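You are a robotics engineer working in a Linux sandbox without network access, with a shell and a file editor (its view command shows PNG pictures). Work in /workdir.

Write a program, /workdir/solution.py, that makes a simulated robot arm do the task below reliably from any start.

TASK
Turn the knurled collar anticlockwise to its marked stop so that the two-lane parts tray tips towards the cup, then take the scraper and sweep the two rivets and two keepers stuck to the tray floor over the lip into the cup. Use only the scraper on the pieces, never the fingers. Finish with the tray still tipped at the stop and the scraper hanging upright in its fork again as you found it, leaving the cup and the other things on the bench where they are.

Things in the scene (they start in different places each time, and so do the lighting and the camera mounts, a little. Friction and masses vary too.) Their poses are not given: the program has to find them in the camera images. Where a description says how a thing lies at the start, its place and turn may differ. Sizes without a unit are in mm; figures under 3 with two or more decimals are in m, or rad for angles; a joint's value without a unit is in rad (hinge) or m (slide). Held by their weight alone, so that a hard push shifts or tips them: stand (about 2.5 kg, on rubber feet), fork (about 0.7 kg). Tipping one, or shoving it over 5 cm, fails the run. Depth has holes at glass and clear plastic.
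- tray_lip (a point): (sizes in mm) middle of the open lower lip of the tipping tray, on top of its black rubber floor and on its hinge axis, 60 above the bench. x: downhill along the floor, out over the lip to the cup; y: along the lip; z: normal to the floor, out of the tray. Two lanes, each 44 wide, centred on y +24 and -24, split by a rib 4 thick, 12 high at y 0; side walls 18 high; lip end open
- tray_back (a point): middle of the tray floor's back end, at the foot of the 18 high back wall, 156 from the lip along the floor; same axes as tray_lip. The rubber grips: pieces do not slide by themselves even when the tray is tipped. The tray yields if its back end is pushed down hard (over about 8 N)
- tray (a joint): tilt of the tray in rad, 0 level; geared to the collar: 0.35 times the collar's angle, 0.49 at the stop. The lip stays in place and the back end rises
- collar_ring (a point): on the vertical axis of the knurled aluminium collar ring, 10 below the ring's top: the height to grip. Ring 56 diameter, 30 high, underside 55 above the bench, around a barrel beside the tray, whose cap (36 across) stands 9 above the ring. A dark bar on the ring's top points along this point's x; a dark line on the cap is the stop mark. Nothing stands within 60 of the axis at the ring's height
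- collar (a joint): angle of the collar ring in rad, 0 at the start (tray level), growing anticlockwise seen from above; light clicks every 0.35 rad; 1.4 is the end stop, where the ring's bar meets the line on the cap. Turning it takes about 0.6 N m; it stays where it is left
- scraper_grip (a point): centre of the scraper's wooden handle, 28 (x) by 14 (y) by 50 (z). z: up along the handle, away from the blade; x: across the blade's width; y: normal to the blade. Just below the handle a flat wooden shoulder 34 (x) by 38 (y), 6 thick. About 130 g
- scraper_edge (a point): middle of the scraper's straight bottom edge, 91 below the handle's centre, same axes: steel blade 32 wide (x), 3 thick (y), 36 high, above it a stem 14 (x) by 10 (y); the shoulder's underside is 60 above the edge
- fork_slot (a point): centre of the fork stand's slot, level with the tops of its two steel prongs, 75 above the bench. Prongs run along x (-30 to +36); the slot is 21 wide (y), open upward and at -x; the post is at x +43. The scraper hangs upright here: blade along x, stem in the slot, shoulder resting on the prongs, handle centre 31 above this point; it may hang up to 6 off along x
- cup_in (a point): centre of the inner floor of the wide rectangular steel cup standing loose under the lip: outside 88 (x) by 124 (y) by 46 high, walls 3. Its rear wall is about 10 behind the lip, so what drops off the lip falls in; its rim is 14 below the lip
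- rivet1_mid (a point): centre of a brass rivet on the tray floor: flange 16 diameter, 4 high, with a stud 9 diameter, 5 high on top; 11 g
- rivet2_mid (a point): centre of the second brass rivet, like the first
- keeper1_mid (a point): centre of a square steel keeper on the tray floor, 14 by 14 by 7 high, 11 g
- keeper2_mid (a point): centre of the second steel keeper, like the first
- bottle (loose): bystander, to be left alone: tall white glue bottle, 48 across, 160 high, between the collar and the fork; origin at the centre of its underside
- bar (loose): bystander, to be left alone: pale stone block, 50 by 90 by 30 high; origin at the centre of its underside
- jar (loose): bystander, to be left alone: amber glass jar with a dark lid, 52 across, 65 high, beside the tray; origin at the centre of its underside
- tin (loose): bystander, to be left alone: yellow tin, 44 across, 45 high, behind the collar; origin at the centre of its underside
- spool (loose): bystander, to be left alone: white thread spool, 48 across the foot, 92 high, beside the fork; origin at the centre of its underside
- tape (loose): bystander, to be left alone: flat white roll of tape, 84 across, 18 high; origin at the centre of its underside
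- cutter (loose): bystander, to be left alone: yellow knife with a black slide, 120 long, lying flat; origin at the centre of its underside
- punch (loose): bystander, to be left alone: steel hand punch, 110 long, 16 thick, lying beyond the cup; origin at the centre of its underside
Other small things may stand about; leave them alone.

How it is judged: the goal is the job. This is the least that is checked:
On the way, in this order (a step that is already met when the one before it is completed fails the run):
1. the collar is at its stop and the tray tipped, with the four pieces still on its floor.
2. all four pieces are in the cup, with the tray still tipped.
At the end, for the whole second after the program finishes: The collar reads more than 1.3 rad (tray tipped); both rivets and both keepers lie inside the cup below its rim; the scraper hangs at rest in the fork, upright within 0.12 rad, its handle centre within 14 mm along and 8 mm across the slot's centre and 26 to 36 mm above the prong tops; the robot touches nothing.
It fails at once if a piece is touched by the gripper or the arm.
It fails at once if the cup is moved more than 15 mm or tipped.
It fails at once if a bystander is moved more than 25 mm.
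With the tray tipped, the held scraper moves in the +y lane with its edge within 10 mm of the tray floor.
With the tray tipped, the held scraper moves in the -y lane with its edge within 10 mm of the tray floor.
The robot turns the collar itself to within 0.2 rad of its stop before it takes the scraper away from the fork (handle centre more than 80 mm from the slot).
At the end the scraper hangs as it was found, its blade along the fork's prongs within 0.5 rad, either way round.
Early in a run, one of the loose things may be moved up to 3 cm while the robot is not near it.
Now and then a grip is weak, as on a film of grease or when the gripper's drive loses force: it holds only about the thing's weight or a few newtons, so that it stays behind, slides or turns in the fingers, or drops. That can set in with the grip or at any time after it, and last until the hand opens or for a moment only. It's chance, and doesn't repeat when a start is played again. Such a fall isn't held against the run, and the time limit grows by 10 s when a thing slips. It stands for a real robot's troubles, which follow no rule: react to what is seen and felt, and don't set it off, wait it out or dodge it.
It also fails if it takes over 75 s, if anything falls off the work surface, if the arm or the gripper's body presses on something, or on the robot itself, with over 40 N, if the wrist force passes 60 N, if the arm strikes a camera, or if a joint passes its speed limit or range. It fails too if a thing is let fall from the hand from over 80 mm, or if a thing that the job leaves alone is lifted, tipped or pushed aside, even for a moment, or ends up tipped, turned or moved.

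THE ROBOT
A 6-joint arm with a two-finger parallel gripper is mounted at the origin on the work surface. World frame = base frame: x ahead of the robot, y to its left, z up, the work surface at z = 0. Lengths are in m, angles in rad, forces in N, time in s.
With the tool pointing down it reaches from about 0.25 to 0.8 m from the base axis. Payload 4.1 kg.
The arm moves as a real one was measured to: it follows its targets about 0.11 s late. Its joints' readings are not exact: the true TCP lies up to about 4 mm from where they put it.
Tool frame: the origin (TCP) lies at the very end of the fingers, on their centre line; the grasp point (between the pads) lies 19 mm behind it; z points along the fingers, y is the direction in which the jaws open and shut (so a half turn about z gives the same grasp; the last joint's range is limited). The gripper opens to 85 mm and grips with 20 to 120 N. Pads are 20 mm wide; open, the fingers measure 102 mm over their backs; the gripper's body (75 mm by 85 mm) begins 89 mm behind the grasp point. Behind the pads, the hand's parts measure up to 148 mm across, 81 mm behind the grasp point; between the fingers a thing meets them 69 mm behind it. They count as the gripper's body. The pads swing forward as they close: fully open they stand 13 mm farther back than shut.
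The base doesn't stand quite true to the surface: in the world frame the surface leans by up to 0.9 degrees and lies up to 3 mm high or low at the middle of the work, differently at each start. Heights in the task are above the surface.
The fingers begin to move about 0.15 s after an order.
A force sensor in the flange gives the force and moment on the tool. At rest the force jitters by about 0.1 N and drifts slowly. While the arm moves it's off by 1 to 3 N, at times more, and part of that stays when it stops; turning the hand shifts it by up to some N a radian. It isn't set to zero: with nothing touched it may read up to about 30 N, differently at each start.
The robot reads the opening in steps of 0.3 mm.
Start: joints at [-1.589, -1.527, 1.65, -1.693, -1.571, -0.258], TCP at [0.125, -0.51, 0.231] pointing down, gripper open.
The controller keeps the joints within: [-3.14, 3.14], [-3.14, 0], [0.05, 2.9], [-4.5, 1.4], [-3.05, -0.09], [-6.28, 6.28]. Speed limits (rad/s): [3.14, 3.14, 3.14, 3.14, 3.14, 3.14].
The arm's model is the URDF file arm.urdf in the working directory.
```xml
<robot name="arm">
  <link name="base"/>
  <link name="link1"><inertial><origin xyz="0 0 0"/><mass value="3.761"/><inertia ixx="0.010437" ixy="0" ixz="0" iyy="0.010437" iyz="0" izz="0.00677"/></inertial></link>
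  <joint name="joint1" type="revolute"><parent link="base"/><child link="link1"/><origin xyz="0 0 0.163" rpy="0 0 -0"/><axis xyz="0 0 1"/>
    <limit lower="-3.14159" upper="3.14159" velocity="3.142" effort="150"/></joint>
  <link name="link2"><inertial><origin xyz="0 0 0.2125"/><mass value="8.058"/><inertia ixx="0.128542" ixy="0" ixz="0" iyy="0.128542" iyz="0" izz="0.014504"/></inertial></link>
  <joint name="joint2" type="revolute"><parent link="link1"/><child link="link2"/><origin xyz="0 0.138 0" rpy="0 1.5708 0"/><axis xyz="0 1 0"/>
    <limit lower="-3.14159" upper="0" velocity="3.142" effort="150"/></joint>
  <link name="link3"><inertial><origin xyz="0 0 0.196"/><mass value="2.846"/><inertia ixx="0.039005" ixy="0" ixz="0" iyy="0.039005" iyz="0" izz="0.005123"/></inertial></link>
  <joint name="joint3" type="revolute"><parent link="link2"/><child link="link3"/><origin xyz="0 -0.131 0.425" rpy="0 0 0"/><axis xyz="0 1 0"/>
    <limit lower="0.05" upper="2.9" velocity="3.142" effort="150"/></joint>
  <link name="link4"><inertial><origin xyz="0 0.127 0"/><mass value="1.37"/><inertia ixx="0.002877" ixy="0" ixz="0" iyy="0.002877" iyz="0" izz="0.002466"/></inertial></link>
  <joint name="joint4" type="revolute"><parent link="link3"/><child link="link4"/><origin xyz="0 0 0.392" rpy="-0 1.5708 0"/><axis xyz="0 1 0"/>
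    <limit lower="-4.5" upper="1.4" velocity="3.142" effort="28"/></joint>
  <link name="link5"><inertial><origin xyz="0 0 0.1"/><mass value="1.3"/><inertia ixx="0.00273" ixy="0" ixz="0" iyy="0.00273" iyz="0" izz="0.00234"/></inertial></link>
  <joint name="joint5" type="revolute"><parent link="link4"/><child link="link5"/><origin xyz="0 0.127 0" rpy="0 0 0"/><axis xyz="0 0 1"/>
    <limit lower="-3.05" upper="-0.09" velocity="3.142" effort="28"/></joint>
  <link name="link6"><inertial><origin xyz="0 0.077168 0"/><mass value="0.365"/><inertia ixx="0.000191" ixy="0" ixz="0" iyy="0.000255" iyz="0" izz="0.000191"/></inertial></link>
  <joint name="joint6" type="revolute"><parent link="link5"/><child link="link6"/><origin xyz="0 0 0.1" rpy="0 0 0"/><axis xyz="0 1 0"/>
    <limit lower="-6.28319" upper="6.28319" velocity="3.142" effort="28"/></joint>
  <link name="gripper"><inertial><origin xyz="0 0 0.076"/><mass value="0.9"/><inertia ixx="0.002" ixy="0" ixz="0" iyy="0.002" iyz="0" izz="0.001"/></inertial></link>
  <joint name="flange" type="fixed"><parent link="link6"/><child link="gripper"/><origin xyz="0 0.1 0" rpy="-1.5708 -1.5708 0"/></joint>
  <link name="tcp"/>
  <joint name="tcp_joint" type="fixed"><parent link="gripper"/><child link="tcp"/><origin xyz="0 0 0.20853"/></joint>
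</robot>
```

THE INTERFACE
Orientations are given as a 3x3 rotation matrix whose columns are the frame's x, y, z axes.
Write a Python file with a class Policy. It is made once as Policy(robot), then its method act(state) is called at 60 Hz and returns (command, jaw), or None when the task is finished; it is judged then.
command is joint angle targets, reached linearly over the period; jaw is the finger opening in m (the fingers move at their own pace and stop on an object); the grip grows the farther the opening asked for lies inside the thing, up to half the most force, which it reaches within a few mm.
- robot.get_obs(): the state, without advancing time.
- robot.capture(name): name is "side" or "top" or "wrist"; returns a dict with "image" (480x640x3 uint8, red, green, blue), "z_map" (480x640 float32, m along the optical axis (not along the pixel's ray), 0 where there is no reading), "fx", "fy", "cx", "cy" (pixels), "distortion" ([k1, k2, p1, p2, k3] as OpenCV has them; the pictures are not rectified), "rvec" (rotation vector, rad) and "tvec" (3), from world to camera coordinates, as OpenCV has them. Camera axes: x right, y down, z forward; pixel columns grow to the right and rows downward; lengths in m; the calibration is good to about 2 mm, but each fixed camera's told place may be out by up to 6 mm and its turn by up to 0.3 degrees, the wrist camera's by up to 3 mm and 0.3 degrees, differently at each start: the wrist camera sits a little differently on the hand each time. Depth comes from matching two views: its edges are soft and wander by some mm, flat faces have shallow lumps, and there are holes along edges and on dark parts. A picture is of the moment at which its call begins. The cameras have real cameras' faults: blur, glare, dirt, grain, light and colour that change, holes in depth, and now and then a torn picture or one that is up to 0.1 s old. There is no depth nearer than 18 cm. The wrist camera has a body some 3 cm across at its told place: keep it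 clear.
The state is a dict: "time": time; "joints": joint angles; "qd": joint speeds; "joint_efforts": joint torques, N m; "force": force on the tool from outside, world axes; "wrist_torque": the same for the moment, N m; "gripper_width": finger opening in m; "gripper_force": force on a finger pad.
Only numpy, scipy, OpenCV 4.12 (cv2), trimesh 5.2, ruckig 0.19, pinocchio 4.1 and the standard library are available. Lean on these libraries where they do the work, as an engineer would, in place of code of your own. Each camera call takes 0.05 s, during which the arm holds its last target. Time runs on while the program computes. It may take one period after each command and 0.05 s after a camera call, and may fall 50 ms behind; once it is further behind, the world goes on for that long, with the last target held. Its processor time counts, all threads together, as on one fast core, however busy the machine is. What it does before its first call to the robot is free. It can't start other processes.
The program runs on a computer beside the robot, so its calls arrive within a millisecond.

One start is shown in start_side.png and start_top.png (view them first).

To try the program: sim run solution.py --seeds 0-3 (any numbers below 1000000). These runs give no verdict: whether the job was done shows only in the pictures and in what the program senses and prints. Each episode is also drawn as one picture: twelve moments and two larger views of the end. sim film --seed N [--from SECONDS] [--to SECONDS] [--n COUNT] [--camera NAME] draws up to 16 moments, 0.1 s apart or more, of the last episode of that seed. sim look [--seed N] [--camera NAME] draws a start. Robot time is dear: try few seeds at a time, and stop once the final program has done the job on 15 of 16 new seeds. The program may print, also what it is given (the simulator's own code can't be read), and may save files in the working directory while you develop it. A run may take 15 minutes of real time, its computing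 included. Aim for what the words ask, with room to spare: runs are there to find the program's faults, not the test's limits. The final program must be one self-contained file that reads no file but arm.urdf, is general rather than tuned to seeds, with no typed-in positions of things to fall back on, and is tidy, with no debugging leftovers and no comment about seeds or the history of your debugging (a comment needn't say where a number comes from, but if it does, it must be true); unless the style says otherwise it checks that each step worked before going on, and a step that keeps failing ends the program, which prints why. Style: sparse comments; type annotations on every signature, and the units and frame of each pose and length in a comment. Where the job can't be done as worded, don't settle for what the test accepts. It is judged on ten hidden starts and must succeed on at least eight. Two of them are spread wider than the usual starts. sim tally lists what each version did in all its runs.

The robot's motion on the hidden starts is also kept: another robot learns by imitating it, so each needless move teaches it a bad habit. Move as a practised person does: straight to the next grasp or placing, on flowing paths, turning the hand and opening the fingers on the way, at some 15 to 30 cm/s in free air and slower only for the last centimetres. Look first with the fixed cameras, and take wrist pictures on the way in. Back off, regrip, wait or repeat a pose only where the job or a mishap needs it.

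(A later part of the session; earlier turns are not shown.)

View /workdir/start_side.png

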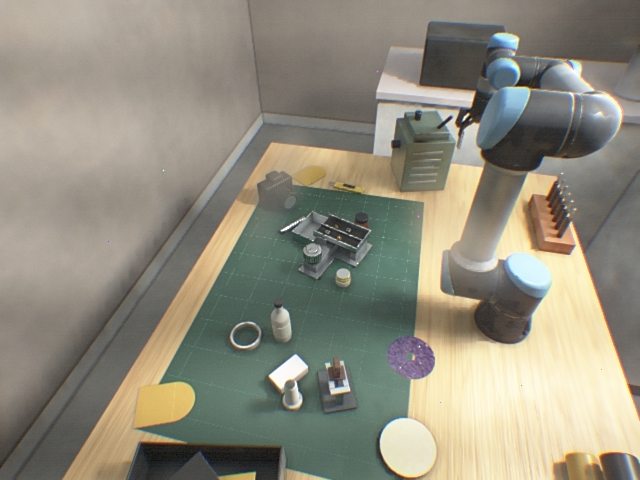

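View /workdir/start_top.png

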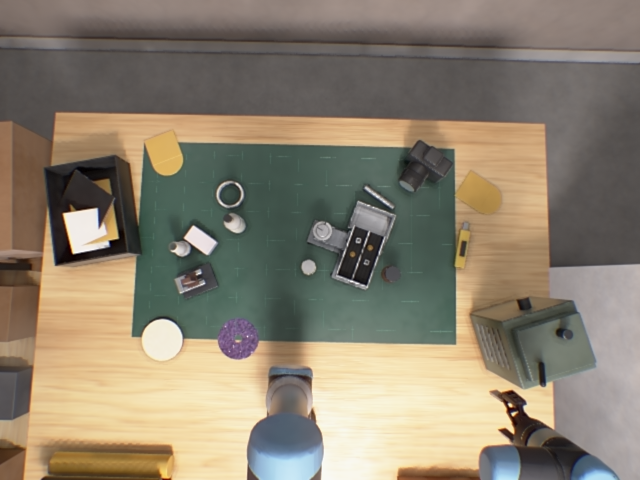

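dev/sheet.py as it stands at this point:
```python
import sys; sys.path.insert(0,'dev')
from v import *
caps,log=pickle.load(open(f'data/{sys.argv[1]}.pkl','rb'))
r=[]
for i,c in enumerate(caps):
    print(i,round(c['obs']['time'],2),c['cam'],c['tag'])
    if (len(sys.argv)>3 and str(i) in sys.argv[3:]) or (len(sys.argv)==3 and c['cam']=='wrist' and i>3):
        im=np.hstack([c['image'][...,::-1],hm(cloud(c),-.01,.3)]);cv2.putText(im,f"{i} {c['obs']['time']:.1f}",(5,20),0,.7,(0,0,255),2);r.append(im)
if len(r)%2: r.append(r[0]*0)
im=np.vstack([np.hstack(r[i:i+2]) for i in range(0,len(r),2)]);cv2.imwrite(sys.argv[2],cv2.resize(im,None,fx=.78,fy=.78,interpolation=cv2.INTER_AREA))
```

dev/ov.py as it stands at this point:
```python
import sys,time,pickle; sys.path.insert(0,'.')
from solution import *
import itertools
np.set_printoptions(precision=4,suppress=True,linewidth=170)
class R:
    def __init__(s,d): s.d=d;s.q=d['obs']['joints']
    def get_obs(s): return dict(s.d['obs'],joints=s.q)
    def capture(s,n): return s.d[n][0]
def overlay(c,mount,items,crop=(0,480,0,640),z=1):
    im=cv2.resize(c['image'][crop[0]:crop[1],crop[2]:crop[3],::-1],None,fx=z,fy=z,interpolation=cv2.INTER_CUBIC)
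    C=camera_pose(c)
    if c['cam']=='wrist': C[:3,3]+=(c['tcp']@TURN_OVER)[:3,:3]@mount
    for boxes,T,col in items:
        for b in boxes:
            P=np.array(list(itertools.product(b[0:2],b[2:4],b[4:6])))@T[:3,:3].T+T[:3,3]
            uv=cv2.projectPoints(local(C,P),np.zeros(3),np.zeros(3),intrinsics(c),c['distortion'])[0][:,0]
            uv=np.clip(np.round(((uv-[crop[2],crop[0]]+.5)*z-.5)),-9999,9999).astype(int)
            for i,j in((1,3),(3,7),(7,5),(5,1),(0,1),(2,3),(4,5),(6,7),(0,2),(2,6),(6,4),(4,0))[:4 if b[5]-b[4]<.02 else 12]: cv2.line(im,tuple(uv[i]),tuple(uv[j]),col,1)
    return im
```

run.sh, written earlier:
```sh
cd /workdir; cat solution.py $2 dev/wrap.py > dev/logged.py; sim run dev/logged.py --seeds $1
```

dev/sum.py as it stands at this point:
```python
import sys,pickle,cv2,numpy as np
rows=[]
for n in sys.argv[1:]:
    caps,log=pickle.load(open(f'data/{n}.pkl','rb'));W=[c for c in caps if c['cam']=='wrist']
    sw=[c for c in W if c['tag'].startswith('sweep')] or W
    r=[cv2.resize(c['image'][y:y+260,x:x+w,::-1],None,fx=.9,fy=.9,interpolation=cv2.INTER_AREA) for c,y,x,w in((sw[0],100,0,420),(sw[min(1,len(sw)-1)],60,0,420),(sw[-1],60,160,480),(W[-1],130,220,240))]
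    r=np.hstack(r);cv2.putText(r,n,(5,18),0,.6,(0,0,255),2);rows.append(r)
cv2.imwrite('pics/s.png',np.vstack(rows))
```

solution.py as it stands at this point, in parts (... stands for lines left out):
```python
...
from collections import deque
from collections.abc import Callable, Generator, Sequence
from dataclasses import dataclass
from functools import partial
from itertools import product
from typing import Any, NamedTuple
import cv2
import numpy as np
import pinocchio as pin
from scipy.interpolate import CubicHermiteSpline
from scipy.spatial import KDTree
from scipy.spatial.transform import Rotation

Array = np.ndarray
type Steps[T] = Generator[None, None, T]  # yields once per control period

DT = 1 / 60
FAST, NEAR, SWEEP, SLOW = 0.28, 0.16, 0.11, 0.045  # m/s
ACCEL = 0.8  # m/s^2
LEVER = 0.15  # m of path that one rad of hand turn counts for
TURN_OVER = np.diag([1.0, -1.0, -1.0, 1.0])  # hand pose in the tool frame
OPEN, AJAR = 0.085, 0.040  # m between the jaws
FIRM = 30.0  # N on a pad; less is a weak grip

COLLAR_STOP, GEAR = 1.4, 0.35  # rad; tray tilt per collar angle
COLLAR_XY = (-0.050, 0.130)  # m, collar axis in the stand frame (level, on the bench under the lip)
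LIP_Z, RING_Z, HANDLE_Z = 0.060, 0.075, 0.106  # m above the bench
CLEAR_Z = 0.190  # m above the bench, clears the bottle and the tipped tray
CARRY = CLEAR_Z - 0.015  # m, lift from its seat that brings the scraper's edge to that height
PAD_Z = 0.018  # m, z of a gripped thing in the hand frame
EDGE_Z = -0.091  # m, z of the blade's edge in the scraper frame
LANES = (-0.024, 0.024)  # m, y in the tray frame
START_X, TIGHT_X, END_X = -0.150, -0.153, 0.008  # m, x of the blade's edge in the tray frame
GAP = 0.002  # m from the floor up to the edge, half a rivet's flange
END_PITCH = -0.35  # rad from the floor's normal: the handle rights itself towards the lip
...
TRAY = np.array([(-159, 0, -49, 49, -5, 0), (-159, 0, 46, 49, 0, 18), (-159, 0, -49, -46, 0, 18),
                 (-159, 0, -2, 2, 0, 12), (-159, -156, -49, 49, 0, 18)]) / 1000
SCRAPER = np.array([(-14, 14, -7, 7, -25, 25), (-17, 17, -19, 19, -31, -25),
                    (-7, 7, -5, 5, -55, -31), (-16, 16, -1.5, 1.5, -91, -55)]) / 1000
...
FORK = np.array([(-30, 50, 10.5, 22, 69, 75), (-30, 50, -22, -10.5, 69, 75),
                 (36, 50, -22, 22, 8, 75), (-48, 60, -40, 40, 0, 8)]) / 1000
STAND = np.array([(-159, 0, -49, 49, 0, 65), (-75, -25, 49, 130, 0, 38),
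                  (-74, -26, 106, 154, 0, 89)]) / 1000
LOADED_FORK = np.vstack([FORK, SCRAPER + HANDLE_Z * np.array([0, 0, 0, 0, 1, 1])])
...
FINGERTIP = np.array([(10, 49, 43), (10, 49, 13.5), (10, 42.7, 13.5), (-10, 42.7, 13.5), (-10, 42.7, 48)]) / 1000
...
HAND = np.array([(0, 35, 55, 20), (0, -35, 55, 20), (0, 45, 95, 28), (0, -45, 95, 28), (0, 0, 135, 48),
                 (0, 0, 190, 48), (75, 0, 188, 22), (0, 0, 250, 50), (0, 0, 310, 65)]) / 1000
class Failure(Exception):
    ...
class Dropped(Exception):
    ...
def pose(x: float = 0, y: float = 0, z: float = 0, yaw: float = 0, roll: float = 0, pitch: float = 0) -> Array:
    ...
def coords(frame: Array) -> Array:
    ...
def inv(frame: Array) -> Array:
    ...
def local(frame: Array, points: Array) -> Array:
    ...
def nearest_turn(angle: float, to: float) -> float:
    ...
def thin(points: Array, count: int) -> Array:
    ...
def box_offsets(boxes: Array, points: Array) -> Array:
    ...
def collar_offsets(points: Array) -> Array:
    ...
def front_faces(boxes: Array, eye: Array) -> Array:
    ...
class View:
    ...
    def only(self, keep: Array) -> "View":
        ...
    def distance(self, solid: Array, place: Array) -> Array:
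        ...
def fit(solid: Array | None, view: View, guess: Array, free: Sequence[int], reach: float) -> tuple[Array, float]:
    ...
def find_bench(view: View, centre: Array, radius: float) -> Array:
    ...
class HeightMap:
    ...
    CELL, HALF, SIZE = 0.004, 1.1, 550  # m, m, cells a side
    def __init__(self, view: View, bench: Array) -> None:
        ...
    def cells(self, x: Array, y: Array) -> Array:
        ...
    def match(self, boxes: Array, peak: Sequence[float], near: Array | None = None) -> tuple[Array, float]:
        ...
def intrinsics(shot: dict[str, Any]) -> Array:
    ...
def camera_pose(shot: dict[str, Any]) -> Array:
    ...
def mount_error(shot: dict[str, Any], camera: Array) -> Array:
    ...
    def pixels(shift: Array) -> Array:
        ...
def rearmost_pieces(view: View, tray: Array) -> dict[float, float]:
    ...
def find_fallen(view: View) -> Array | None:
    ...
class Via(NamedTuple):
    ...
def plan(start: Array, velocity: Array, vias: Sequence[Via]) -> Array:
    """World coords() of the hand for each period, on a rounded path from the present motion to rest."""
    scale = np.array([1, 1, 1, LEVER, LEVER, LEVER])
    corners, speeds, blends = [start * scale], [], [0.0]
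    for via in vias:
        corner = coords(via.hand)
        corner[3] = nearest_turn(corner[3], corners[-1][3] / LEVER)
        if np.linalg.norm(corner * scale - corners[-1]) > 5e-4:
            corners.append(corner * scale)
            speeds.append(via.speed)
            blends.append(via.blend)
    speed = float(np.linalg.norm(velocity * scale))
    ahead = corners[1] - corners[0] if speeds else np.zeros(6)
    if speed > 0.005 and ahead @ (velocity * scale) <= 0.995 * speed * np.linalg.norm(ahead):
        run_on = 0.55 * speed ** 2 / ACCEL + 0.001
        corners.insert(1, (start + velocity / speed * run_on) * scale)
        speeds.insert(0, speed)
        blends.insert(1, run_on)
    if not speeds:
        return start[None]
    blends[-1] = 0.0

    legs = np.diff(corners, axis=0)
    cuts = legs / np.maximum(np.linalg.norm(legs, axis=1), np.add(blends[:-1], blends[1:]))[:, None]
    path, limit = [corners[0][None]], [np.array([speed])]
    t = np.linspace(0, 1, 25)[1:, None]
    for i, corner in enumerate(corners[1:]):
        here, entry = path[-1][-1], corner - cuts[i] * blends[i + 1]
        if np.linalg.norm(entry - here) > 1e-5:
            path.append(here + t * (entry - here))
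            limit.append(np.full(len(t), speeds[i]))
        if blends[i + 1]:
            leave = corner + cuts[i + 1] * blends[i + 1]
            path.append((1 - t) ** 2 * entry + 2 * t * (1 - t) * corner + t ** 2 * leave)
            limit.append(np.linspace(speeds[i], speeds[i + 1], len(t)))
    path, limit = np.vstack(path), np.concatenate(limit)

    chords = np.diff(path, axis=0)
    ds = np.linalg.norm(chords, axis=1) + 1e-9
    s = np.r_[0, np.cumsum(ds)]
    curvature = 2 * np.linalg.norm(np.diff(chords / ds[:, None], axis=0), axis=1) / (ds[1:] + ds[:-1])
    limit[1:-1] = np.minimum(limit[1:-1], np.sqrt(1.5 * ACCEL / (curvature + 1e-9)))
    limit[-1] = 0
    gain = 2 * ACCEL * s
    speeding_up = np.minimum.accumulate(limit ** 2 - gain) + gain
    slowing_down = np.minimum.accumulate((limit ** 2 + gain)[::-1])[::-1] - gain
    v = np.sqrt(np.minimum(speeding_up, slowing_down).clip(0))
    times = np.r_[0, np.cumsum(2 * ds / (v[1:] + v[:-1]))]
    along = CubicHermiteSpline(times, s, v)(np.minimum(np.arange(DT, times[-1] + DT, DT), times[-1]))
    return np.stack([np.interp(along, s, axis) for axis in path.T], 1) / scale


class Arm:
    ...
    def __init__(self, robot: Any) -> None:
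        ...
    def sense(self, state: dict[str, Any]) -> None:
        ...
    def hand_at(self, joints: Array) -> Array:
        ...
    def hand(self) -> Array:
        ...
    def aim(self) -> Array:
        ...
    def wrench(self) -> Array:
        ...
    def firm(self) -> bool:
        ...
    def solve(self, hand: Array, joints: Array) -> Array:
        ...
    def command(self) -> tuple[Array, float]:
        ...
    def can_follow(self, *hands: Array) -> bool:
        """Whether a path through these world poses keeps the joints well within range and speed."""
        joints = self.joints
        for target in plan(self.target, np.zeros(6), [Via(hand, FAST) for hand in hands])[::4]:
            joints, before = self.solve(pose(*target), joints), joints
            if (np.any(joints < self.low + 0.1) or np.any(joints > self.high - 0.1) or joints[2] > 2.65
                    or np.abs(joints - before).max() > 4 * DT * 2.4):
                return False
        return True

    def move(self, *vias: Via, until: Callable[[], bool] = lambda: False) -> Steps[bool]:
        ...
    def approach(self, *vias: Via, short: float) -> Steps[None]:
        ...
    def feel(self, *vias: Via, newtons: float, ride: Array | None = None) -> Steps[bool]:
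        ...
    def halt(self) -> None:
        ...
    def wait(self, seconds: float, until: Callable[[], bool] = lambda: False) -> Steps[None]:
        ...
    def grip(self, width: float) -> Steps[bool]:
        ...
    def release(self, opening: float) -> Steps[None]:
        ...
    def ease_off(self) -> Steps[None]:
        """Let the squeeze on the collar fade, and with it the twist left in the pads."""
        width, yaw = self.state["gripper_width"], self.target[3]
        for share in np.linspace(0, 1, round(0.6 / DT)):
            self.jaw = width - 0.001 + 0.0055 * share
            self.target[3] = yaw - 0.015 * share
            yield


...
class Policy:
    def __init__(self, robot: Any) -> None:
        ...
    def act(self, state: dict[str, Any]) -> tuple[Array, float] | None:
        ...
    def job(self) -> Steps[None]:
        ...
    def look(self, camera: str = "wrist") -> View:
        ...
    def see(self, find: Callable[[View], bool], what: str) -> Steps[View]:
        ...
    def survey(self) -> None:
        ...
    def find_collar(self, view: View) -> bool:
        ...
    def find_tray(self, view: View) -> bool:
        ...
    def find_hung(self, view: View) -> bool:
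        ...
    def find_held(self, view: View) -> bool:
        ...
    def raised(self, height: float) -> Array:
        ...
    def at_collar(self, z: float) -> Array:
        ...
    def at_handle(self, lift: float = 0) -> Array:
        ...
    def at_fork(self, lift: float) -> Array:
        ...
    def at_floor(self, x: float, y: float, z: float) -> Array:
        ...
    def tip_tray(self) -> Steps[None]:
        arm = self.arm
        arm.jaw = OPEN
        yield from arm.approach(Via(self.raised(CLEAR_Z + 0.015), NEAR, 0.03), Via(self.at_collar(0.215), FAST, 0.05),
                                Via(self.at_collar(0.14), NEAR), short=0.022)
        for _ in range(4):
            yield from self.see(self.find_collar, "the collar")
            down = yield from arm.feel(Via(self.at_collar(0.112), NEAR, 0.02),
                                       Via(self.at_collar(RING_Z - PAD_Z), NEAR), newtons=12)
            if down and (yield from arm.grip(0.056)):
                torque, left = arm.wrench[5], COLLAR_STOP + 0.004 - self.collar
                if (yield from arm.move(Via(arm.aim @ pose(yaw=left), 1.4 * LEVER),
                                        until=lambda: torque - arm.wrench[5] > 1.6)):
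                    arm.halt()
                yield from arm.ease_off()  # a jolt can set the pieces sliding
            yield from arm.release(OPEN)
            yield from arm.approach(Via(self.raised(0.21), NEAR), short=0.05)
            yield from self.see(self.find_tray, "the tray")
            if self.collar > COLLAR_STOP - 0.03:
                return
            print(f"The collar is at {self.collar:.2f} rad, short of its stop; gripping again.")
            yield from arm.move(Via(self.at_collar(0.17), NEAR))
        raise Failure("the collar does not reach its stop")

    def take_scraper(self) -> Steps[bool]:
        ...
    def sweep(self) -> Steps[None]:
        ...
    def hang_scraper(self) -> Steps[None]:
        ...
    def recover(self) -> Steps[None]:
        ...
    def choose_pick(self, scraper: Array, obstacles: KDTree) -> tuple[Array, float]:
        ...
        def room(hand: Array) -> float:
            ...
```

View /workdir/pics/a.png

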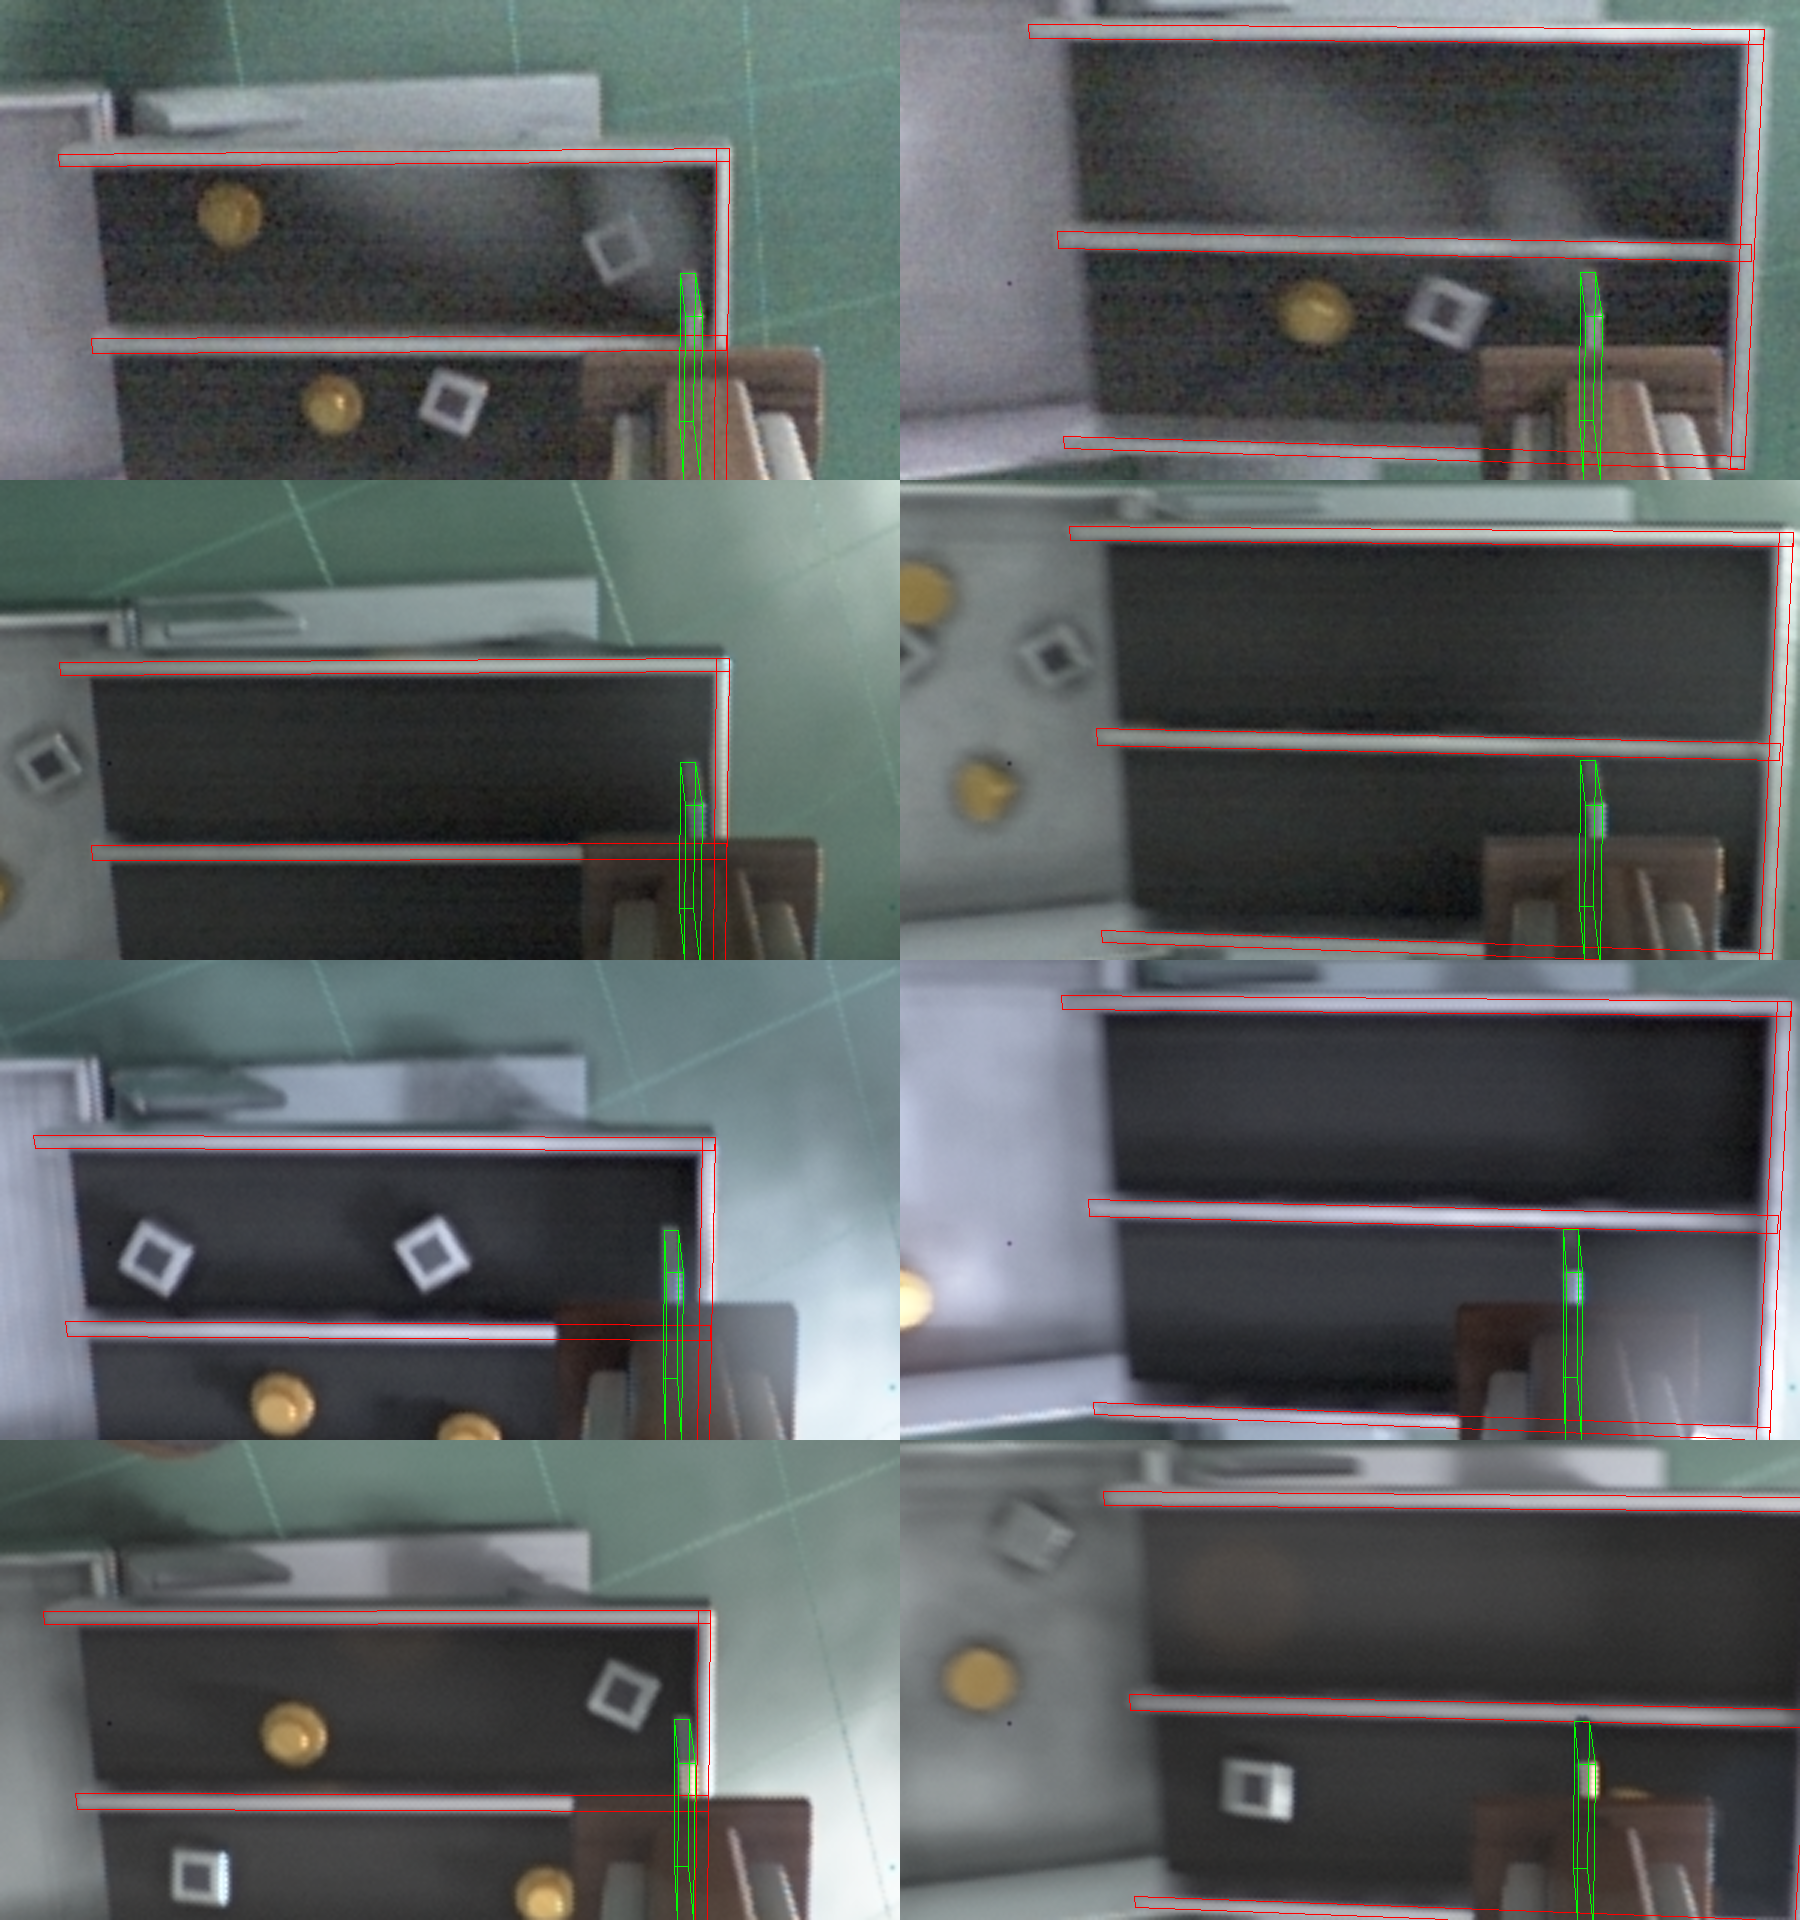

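```bash
cd /workdir; sed -i 's/self.target\[3\] = yaw - 0.015 \* share/self.target[3] = yaw - 0.013 * share ** 2/; s/COLLAR_STOP + 0.004 - self.collar/COLLAR_STOP + 0.005 - self.collar/' solution.py; cat > dev/x4.py <<'E'

class Policy(Policy):
    t0=None;td=None
    def act(self,st):
        r=super().act(st)
        if self.carrying and self.t0 is None:
            self.t0=st['time']; self.dt=np.random.default_rng().choice([1.2,1.6,2.0,2.3,9.2,9.7])
        if r and self.t0 and self.dt<st['time']-self.t0<self.dt+.3:
            if self.td is None: self.td=1;print('DROP at',st['time'],self.arm.target[:3].round(2))
            return r[0],0.02
        return r
    def choose_pick(self,s,o):
        print('fallen',s[:3,3].round(3),'z',s[:3,2].round(2),'y',s[:3,1].round(2))
        r=super().choose_pick(s,o);print('pick',coords(r[0]).round(2),r[1],'hang',coords(self.at_fork(0)).round(2));return r
E
bash dev/run.sh 1,2,7,13 dev/x4.py | grep -v 'printed\|shares'
```

```text
seed 1: ran (27.47 s, 0.14 s of it while the program computed)
  peaks (forces smoothed over 0.04 s; joint_speed as a share of its limit): {'wrist_N': 20.62, 'joint_speed': 0.44}
    DROP at 11.725 [ 0.46 -0.19  0.23]
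    The blade caught on something; starting the lane again.
    The tray has sunk; turning the collar back to its stop.
    Done: the tray is tipped, both lanes are clear and the scraper hangs in its fork.
    WEAK 11.89 12.19 19
    held [(0.0, 18.0, 0.0), (0.6, 17.6, 0.9), (2.0, 1.6, 1.5), (2.1, 1.8, 2.1), (2.1, 1.8, 2.1), (2.0, 1.7, 1.9), (2.0, 1.7, 1.9), (2.0, 1.7, 1.9)] collar 1.401 hung [ 0.09 -0.42 -0.02]
    log r49410 mount [ 0.8 -3.2 -1.6] stand [ 0.53 -0.14  0.36] fork [0.5  0.18 2.05]
seed 2: ran (16.13 s, 0.37 s of it while the program computed)
  peaks (forces smoothed over 0.04 s; joint_speed as a share of its limit): {'wrist_N': 15.61, 'joint_speed': 0.44}
    DROP at 12.5083 [0.52 0.03 0.26]
    The scraper has got away; looking for it.
    fallen [0.289 0.009 0.026] z [-0.93 -0.22  0.28] y [0.27 0.08 0.96]
    Stopped: the fallen scraper lies where the hand cannot pick it up and hang it.
    WEAK 12.68 13.04 23
    held [(0.0, 18.0, 0.0)] collar 1.4 hung [-2.97  0.44  0.04]
    log r90880 mount [ 1.7 -1.  -1.1] stand [ 0.56 -0.15 -0.3 ] fork [0.57 0.39 1.16]
seed 7: ran (40.06 s, 0.34 s of it while the program computed)
  peaks (forces smoothed over 0.04 s; joint_speed as a share of its limit): {'wrist_N': 15.4, 'joint_speed': 0.75}
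    DROP at 11.975 [0.44 0.14 0.27]
    The scraper has got away; looking for it.
    fallen [0.311 0.031 0.027] z [-0.52 -0.81  0.27] y [0.14 0.23 0.96]
    pick [ 0.31  0.03  0.02  1.   -0.   -0.25] 0.028 hang [ 0.41  0.39  0.11  3.14 -0.01  1.06]
    Done: the tray is tipped, both lanes are clear and the scraper hangs in its fork.
    WEAK 12.14 12.51 23
    held [(0.0, 18.0, 0.0), (-0.0, 12.0, -0.0), (2.5, 8.1, -0.0), (2.5, 8.1, -0.0), (0.0, 18.0, 0.0), (-0.4, 16.8, 0.3), (-0.2, 16.8, 0.6), (-0.2, 16.8, 0.6), (-0.4, 16.6, -0.1)] collar 1.398 hung [-0.77  0.98  0.01]
    log r25762 mount [-0.6 -2.4 -2.6] stand [ 0.56 -0.18 -0.19] fork [0.4  0.39 1.59]
seed 13: ran (18.81 s, 0.36 s of it while the program computed)
  peaks (forces smoothed over 0.04 s; joint_speed as a share of its limit): {'wrist_N': 13.22, 'joint_speed': 0.44}
    The collar is at 1.06 rad, short of its stop; gripping again.
    DROP at 15.25 [0.41 0.15 0.26]
    The scraper has got away; looking for it.
    fallen [0.293 0.051 0.029] z [-0.86 -0.42  0.29] y [0.26 0.13 0.96]
    Stopped: the fallen scraper lies where the hand cannot pick it up and hang it.
    WEAK 15.42 15.78 23
    held [(0.0, 0.0, 0.0), (0.0, 0.0, 0.0), (0.0, 18.0, 0.0)] collar 1.401 hung [-2.48  0.65 -0.  ]
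    log r26964 mount [-0.3  0.3 -2.2] stand [ 0.62 -0.17 -0.17] fork [0.35 0.28 1.18]
seed 1 drawn, picture: /workdir/pics/film_47_1.png
seed 2 drawn, picture: /workdir/pics/film_47_2.png
seed 7 drawn, picture: /workdir/pics/film_47_7.png
seed 13 drawn, picture: /workdir/pics/film_47_13.png
4 run
```

View /workdir/pics/film_47_7.png

```bash
cd /workdir; python dev/sheet.py r25762 pics/a.png 7 8 9 10; cat > dev/t7.py <<'E'
from ov import *
import solution
def replay(n):
    caps,log=pickle.load(open(f'data/{n}.pkl','rb'));W=[c for c in caps if c['tag'].startswith('recover')][-1]
    d={'obs':caps[0]['obs'],'wrist':[caps[0]],'top':[caps[3]]};r=R(d);p=Policy(r);p.survey()
    for k in('tray','stand','fork','hung'): setattr(p,k,W[k])
    d['wrist']=[W];p.arm.joints=W['obs']['joints'];p.arm.target=coords(p.arm.hand_at(p.arm.joints))
    view=p.look();h=local(find_bench(view,p.arm.target[:2],.3),view.points)[:,2];view=view.only((h>.004)&(h<CLEAR_Z));s=find_fallen(view)
    return p,view,s
if __name__=='__main__':
  for n in sys.argv[1:]:
    p,view,s=replay(n);print(n,s[:3,3])
    def cf(*hands):
        a=p.arm;j=a.joints;J=[]
        for t in plan(a.target,np.zeros(6),[Via(h,FAST) for h in hands])[::4]: j=a.solve(pose(*t),j);J.append(j)
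        J=np.array(J);print(coords(hands[1])[3:].round(2),coords(hands[4])[3:].round(2),J.min(0).round(1),J.max(0).round(1),(abs(np.diff(J,axis=0)).max(0)*15).round(1));return False
    p.arm.can_follow=cf
    try: p.choose_pick(s,KDTree(np.vstack([p.clutter,view.points[view.distance(SCRAPER,s)>.01]])))
    except Failure: pass
E
python dev/t7.py r90880 r26964
```

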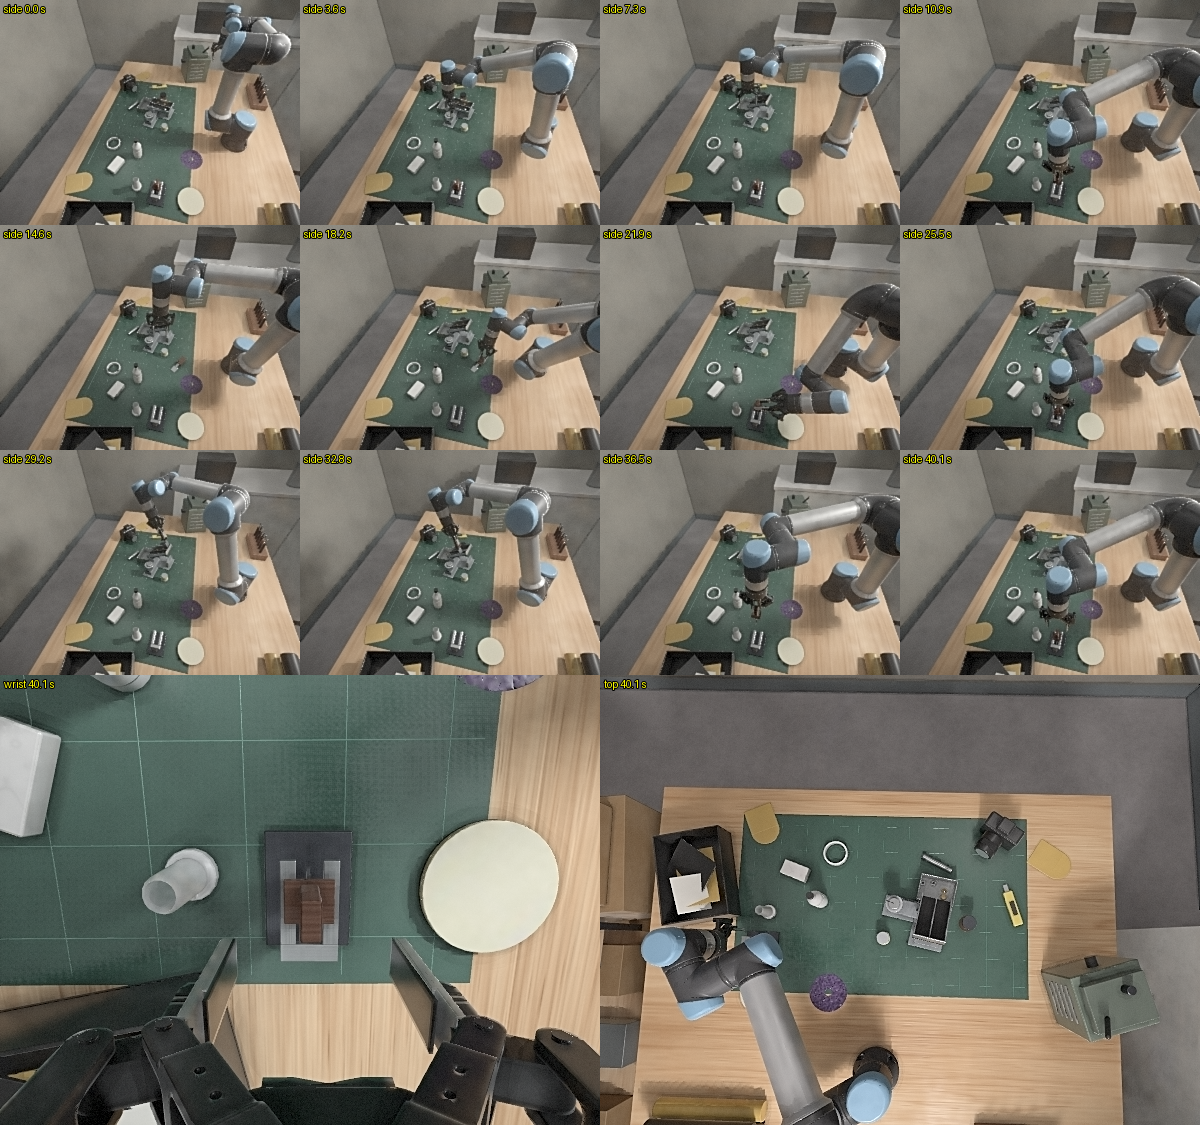

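```text
0 0.0 wrist survey
1 0.05 wrist survey
2 0.1 wrist survey
3 0.23 top survey/look
4 3.08 wrist tip_tray/see/look
5 7.16 wrist tip_tray/see/look
6 9.28 wrist take_scraper/see/look
7 13.93 wrist recover/look
8 21.52 wrist recover/hang_scraper/see/look
9 24.46 wrist recover/hang_scraper/<genexpr>/look
10 24.51 wrist take_scraper/see/look
11 28.82 wrist sweep/see/look
12 31.73 wrist sweep/see/look
13 34.01 wrist sweep/see/look
14 36.86 wrist hang_scraper/see/look
15 38.61 wrist hang_scraper/<genexpr>/look
16 38.66 side 
17 38.71 top 
r90880 [0.2894 0.0087 0.0256]
[ 0.24 -0.02 -0.08] [ 2.74 -0.    1.2 ] [-0.5 -2.3  1.2 -3.3 -2.6 -3.9] [ 0.8 -0.8  2.7 -1.3 -1.4  1.5] [1.  1.  1.4 2.9 2.2 2.3]
[ 0.24 -0.02 -0.08] [-0.41  0.    1.2 ] [ -0.7  -2.3 -20.3  -2.3  -1.6  -1.2] [ 0.4  6.5  2.7 12.9 -0.8  2.3] [ 12.3  93.4 185.9 101.3  12.   21.7]
[ 0.24 -0.02  0.07] [ 2.74 -0.    1.35] [-0.4 -2.1  1.2 -3.6 -2.8 -3.9] [ 0.8 -0.7  2.5 -1.2 -1.4  1.5] [1.  1.2 1.5 4.1 2.3 3.2]
[ 0.24 -0.02  0.07] [-0.41  0.    1.35] [ -0.4 -12.9 -66.8 -12.9  -1.7  -0.6] [19.2 35.6 25.5 36.2 10.5 18. ] [ 178.4  551.7 1154.6  602.8  172.9  168. ]
r26964 [0.2927 0.0509 0.0288]
[ 0.46 -0.01 -0.08] [2.76 0.01 1.19] [-0.4 -2.2  1.6 -3.3 -2.7 -4. ] [ 1.  -1.2  2.6 -1.4 -1.4  1.8] [1.6 1.7 1.1 3.2 2.6 2.3]
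[ 0.46 -0.01  0.07] [2.76 0.01 1.34] [-0.2 -2.1  1.6 -3.7 -2.9 -4. ] [ 1.  -0.9  2.6 -1.3 -1.4  1.8] [1.7 2.1 1.3 4.9 2.8 3.4]
```

```bash
cd /workdir; python - <<'E'
s=open('solution.py').read()
s=s.replace("LEVER = 0.15  # m of path that one rad of hand turn counts for","LEVER, TILT_LEVER = 0.15, 0.3  # m of path that one rad of turning, and of tilting, the hand counts for")
s=s.replace("[1, 1, 1, LEVER, LEVER, LEVER]","[1, 1, 1, LEVER, TILT_LEVER, TILT_LEVER]").replace("joints[2] > 2.65","joints[2] > 2.72").replace("0.28, 0.16, 0.11, 0.045","0.28, 0.16, 0.125, 0.045")
open('solution.py','w').write(s)
E
sed -i 's/\[1.2,1.6,2.0,2.3,9.2,9.7\]/[1.1,1.5,1.8,9.0,9.5]/' dev/x4.py; bash dev/run.sh 2,13,3,9,14 dev/x4.py | grep -v 'printed\|shares'
```

```text
seed 2: ran (40.35 s, 0.35 s of it while the program computed)
  peaks (forces smoothed over 0.04 s; joint_speed as a share of its limit): {'wrist_N': 14.98, 'joint_speed': 0.54}
    DROP at 12.1 [0.54 0.17 0.26]
    The scraper has got away; looking for it.
    fallen [0.391 0.161 0.027] z [-0.73  0.62  0.28] y [ 0.21 -0.18  0.96]
    pick [ 0.4   0.16  0.02 -0.7  -0.   -0.69] 0.028 hang [ 0.58  0.39  0.1   2.73 -0.    0.6 ]
    Done: the tray is tipped, both lanes are clear and the scraper hangs in its fork.
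    WEAK 12.27 12.63 23
    held [(0.0, 18.0, 0.0), (-0.0, 12.0, -0.0), (2.9, 10.4, -0.0), (2.9, 10.4, -0.0), (0.0, 18.0, 0.0), (0.1, 17.3, 0.8), (-0.0, 17.3, 0.7), (-0.0, 17.3, 0.7), (-0.1, 17.1, 0.4)] collar 1.397 hung [-0.74  0.66  0.04]
    log r48667 mount [ 1.7 -1.  -1.1] stand [ 0.56 -0.15 -0.3 ] fork [0.57 0.39 1.16]
seed 13: ran (18.75 s, 0.33 s of it while the program computed)
  peaks (forces smoothed over 0.04 s; joint_speed as a share of its limit): {'wrist_N': 13.22, 'joint_speed': 0.44}
    The collar is at 1.09 rad, short of its stop; gripping again.
    DROP at 15.1417 [0.39 0.18 0.26]
    The scraper has got away; looking for it.
    fallen [0.303 0.044 0.029] z [-0.76 -0.58  0.29] y [0.23 0.18 0.96]
    Stopped: the fallen scraper lies where the hand cannot pick it up and hang it.
    WEAK 15.31 15.68 23
    held [(0.0, 0.0, 0.0), (0.0, 0.0, 0.0), (0.0, 18.0, 0.0)] collar 1.398 hung [-2.6   0.43  0.02]
    log r13553 mount [-0.3  0.3 -2.2] stand [ 0.62 -0.17 -0.17] fork [0.35 0.28 1.17]
seed 3: ran (21.9 s, 0.25 s of it while the program computed)
  peaks (forces smoothed over 0.04 s; joint_speed as a share of its limit): {'wrist_N': 15.69, 'joint_speed': 0.44}
    DROP at 18.8 [0.53 0.03 0.26]
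    The scraper has got away; looking for it.
    fallen [0.506 0.202 0.013] z [-0.04  1.    0.02] y [-1.   -0.04  0.07]
    Stopped: the fallen scraper lies where the hand cannot pick it up and hang it.
    WEAK 18.97 19.33 23
    held [(0.0, 18.0, 0.0), (-0.2, 17.3, 0.3), (-0.5, 17.2, -0.3), (-0.5, 17.2, -0.3)] collar 1.4 hung [-1.1   1.1   0.05]
    log r91381 mount [-0.6 -1.6 -2.7] stand [ 0.58 -0.17  0.08] fork [0.44 0.24 1.77]
seed 9: ran (32.37 s, 0.4 s of it while the program computed)
  peaks (forces smoothed over 0.04 s; joint_speed as a share of its limit): {'wrist_N': 17.64, 'joint_speed': 0.61}
    DROP at 19.125 [ 0.52 -0.24  0.22]
    The scraper has got away; looking for it.
    fallen [ 0.582 -0.237  0.073] z [0.62 0.16 0.77] y [-0.75 -0.18  0.64]
    pick [ 0.58 -0.24  0.06 -2.9   0.01 -0.4 ] 0.028 hang [0.5  0.33 0.09 2.71 0.02 0.3 ]
    Done: the tray is tipped, both lanes are clear and the scraper hangs in its fork.
    WEAK 19.29 19.66 23
    held [(0.0, 18.0, 0.0), (-1.1, 17.6, 0.2), (-1.1, 17.7, 0.3), (-1.1, 17.7, 0.3), (0.0, 12.0, 0.0), (1.1, 13.3, 0.0)] collar 1.399 hung [-1.03  3.2  -0.01]
    log r52215 mount [-0.6 -0.2 -1.8] stand [ 0.49 -0.27  0.23] fork [0.49 0.33 1.15]
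seed 14: ran (39.69 s, 0.33 s of it while the program computed)
  peaks (forces smoothed over 0.04 s; joint_speed as a share of its limit): {'wrist_N': 16.39, 'joint_speed': 0.7}
    DROP at 11.2917 [0.38 0.19 0.26]
    The scraper has got away; looking for it.
    fallen [0.295 0.067 0.023] z [-0.81 -0.52  0.28] y [0.22 0.18 0.96]
    pick [ 0.3   0.07  0.01  0.58 -0.03 -0.09] 0.028 hang [0.35 0.28 0.1  2.66 0.01 1.22]
    Done: the tray is tipped, both lanes are clear and the scraper hangs in its fork.
    WEAK 11.46 11.84 24
    held [(0.0, 18.0, 0.0), (-0.0, 12.0, -0.0), (1.2, 8.3, -0.0), (1.2, 8.3, -0.0), (0.0, 18.0, 0.0), (-1.3, 17.3, 0.0), (-1.1, 17.4, 0.7), (-1.1, 17.4, 0.7), (-1.3, 17.2, -0.4)] collar 1.396 hung [-0.95  0.12  0.03]
    log r45686 mount [ 0.8 -0.8 -1.6] stand [ 0.59 -0.15  0.29] fork [0.34 0.28 1.09]
seed 2 drawn, picture: /workdir/pics/film_52_2.png
seed 3 drawn, picture: /workdir/pics/film_52_3.png
seed 9 drawn, picture: /workdir/pics/film_52_9.png
seed 13 drawn, picture: /workdir/pics/film_52_13.png
seed 14 drawn, picture: /workdir/pics/film_52_14.png
5 run
```

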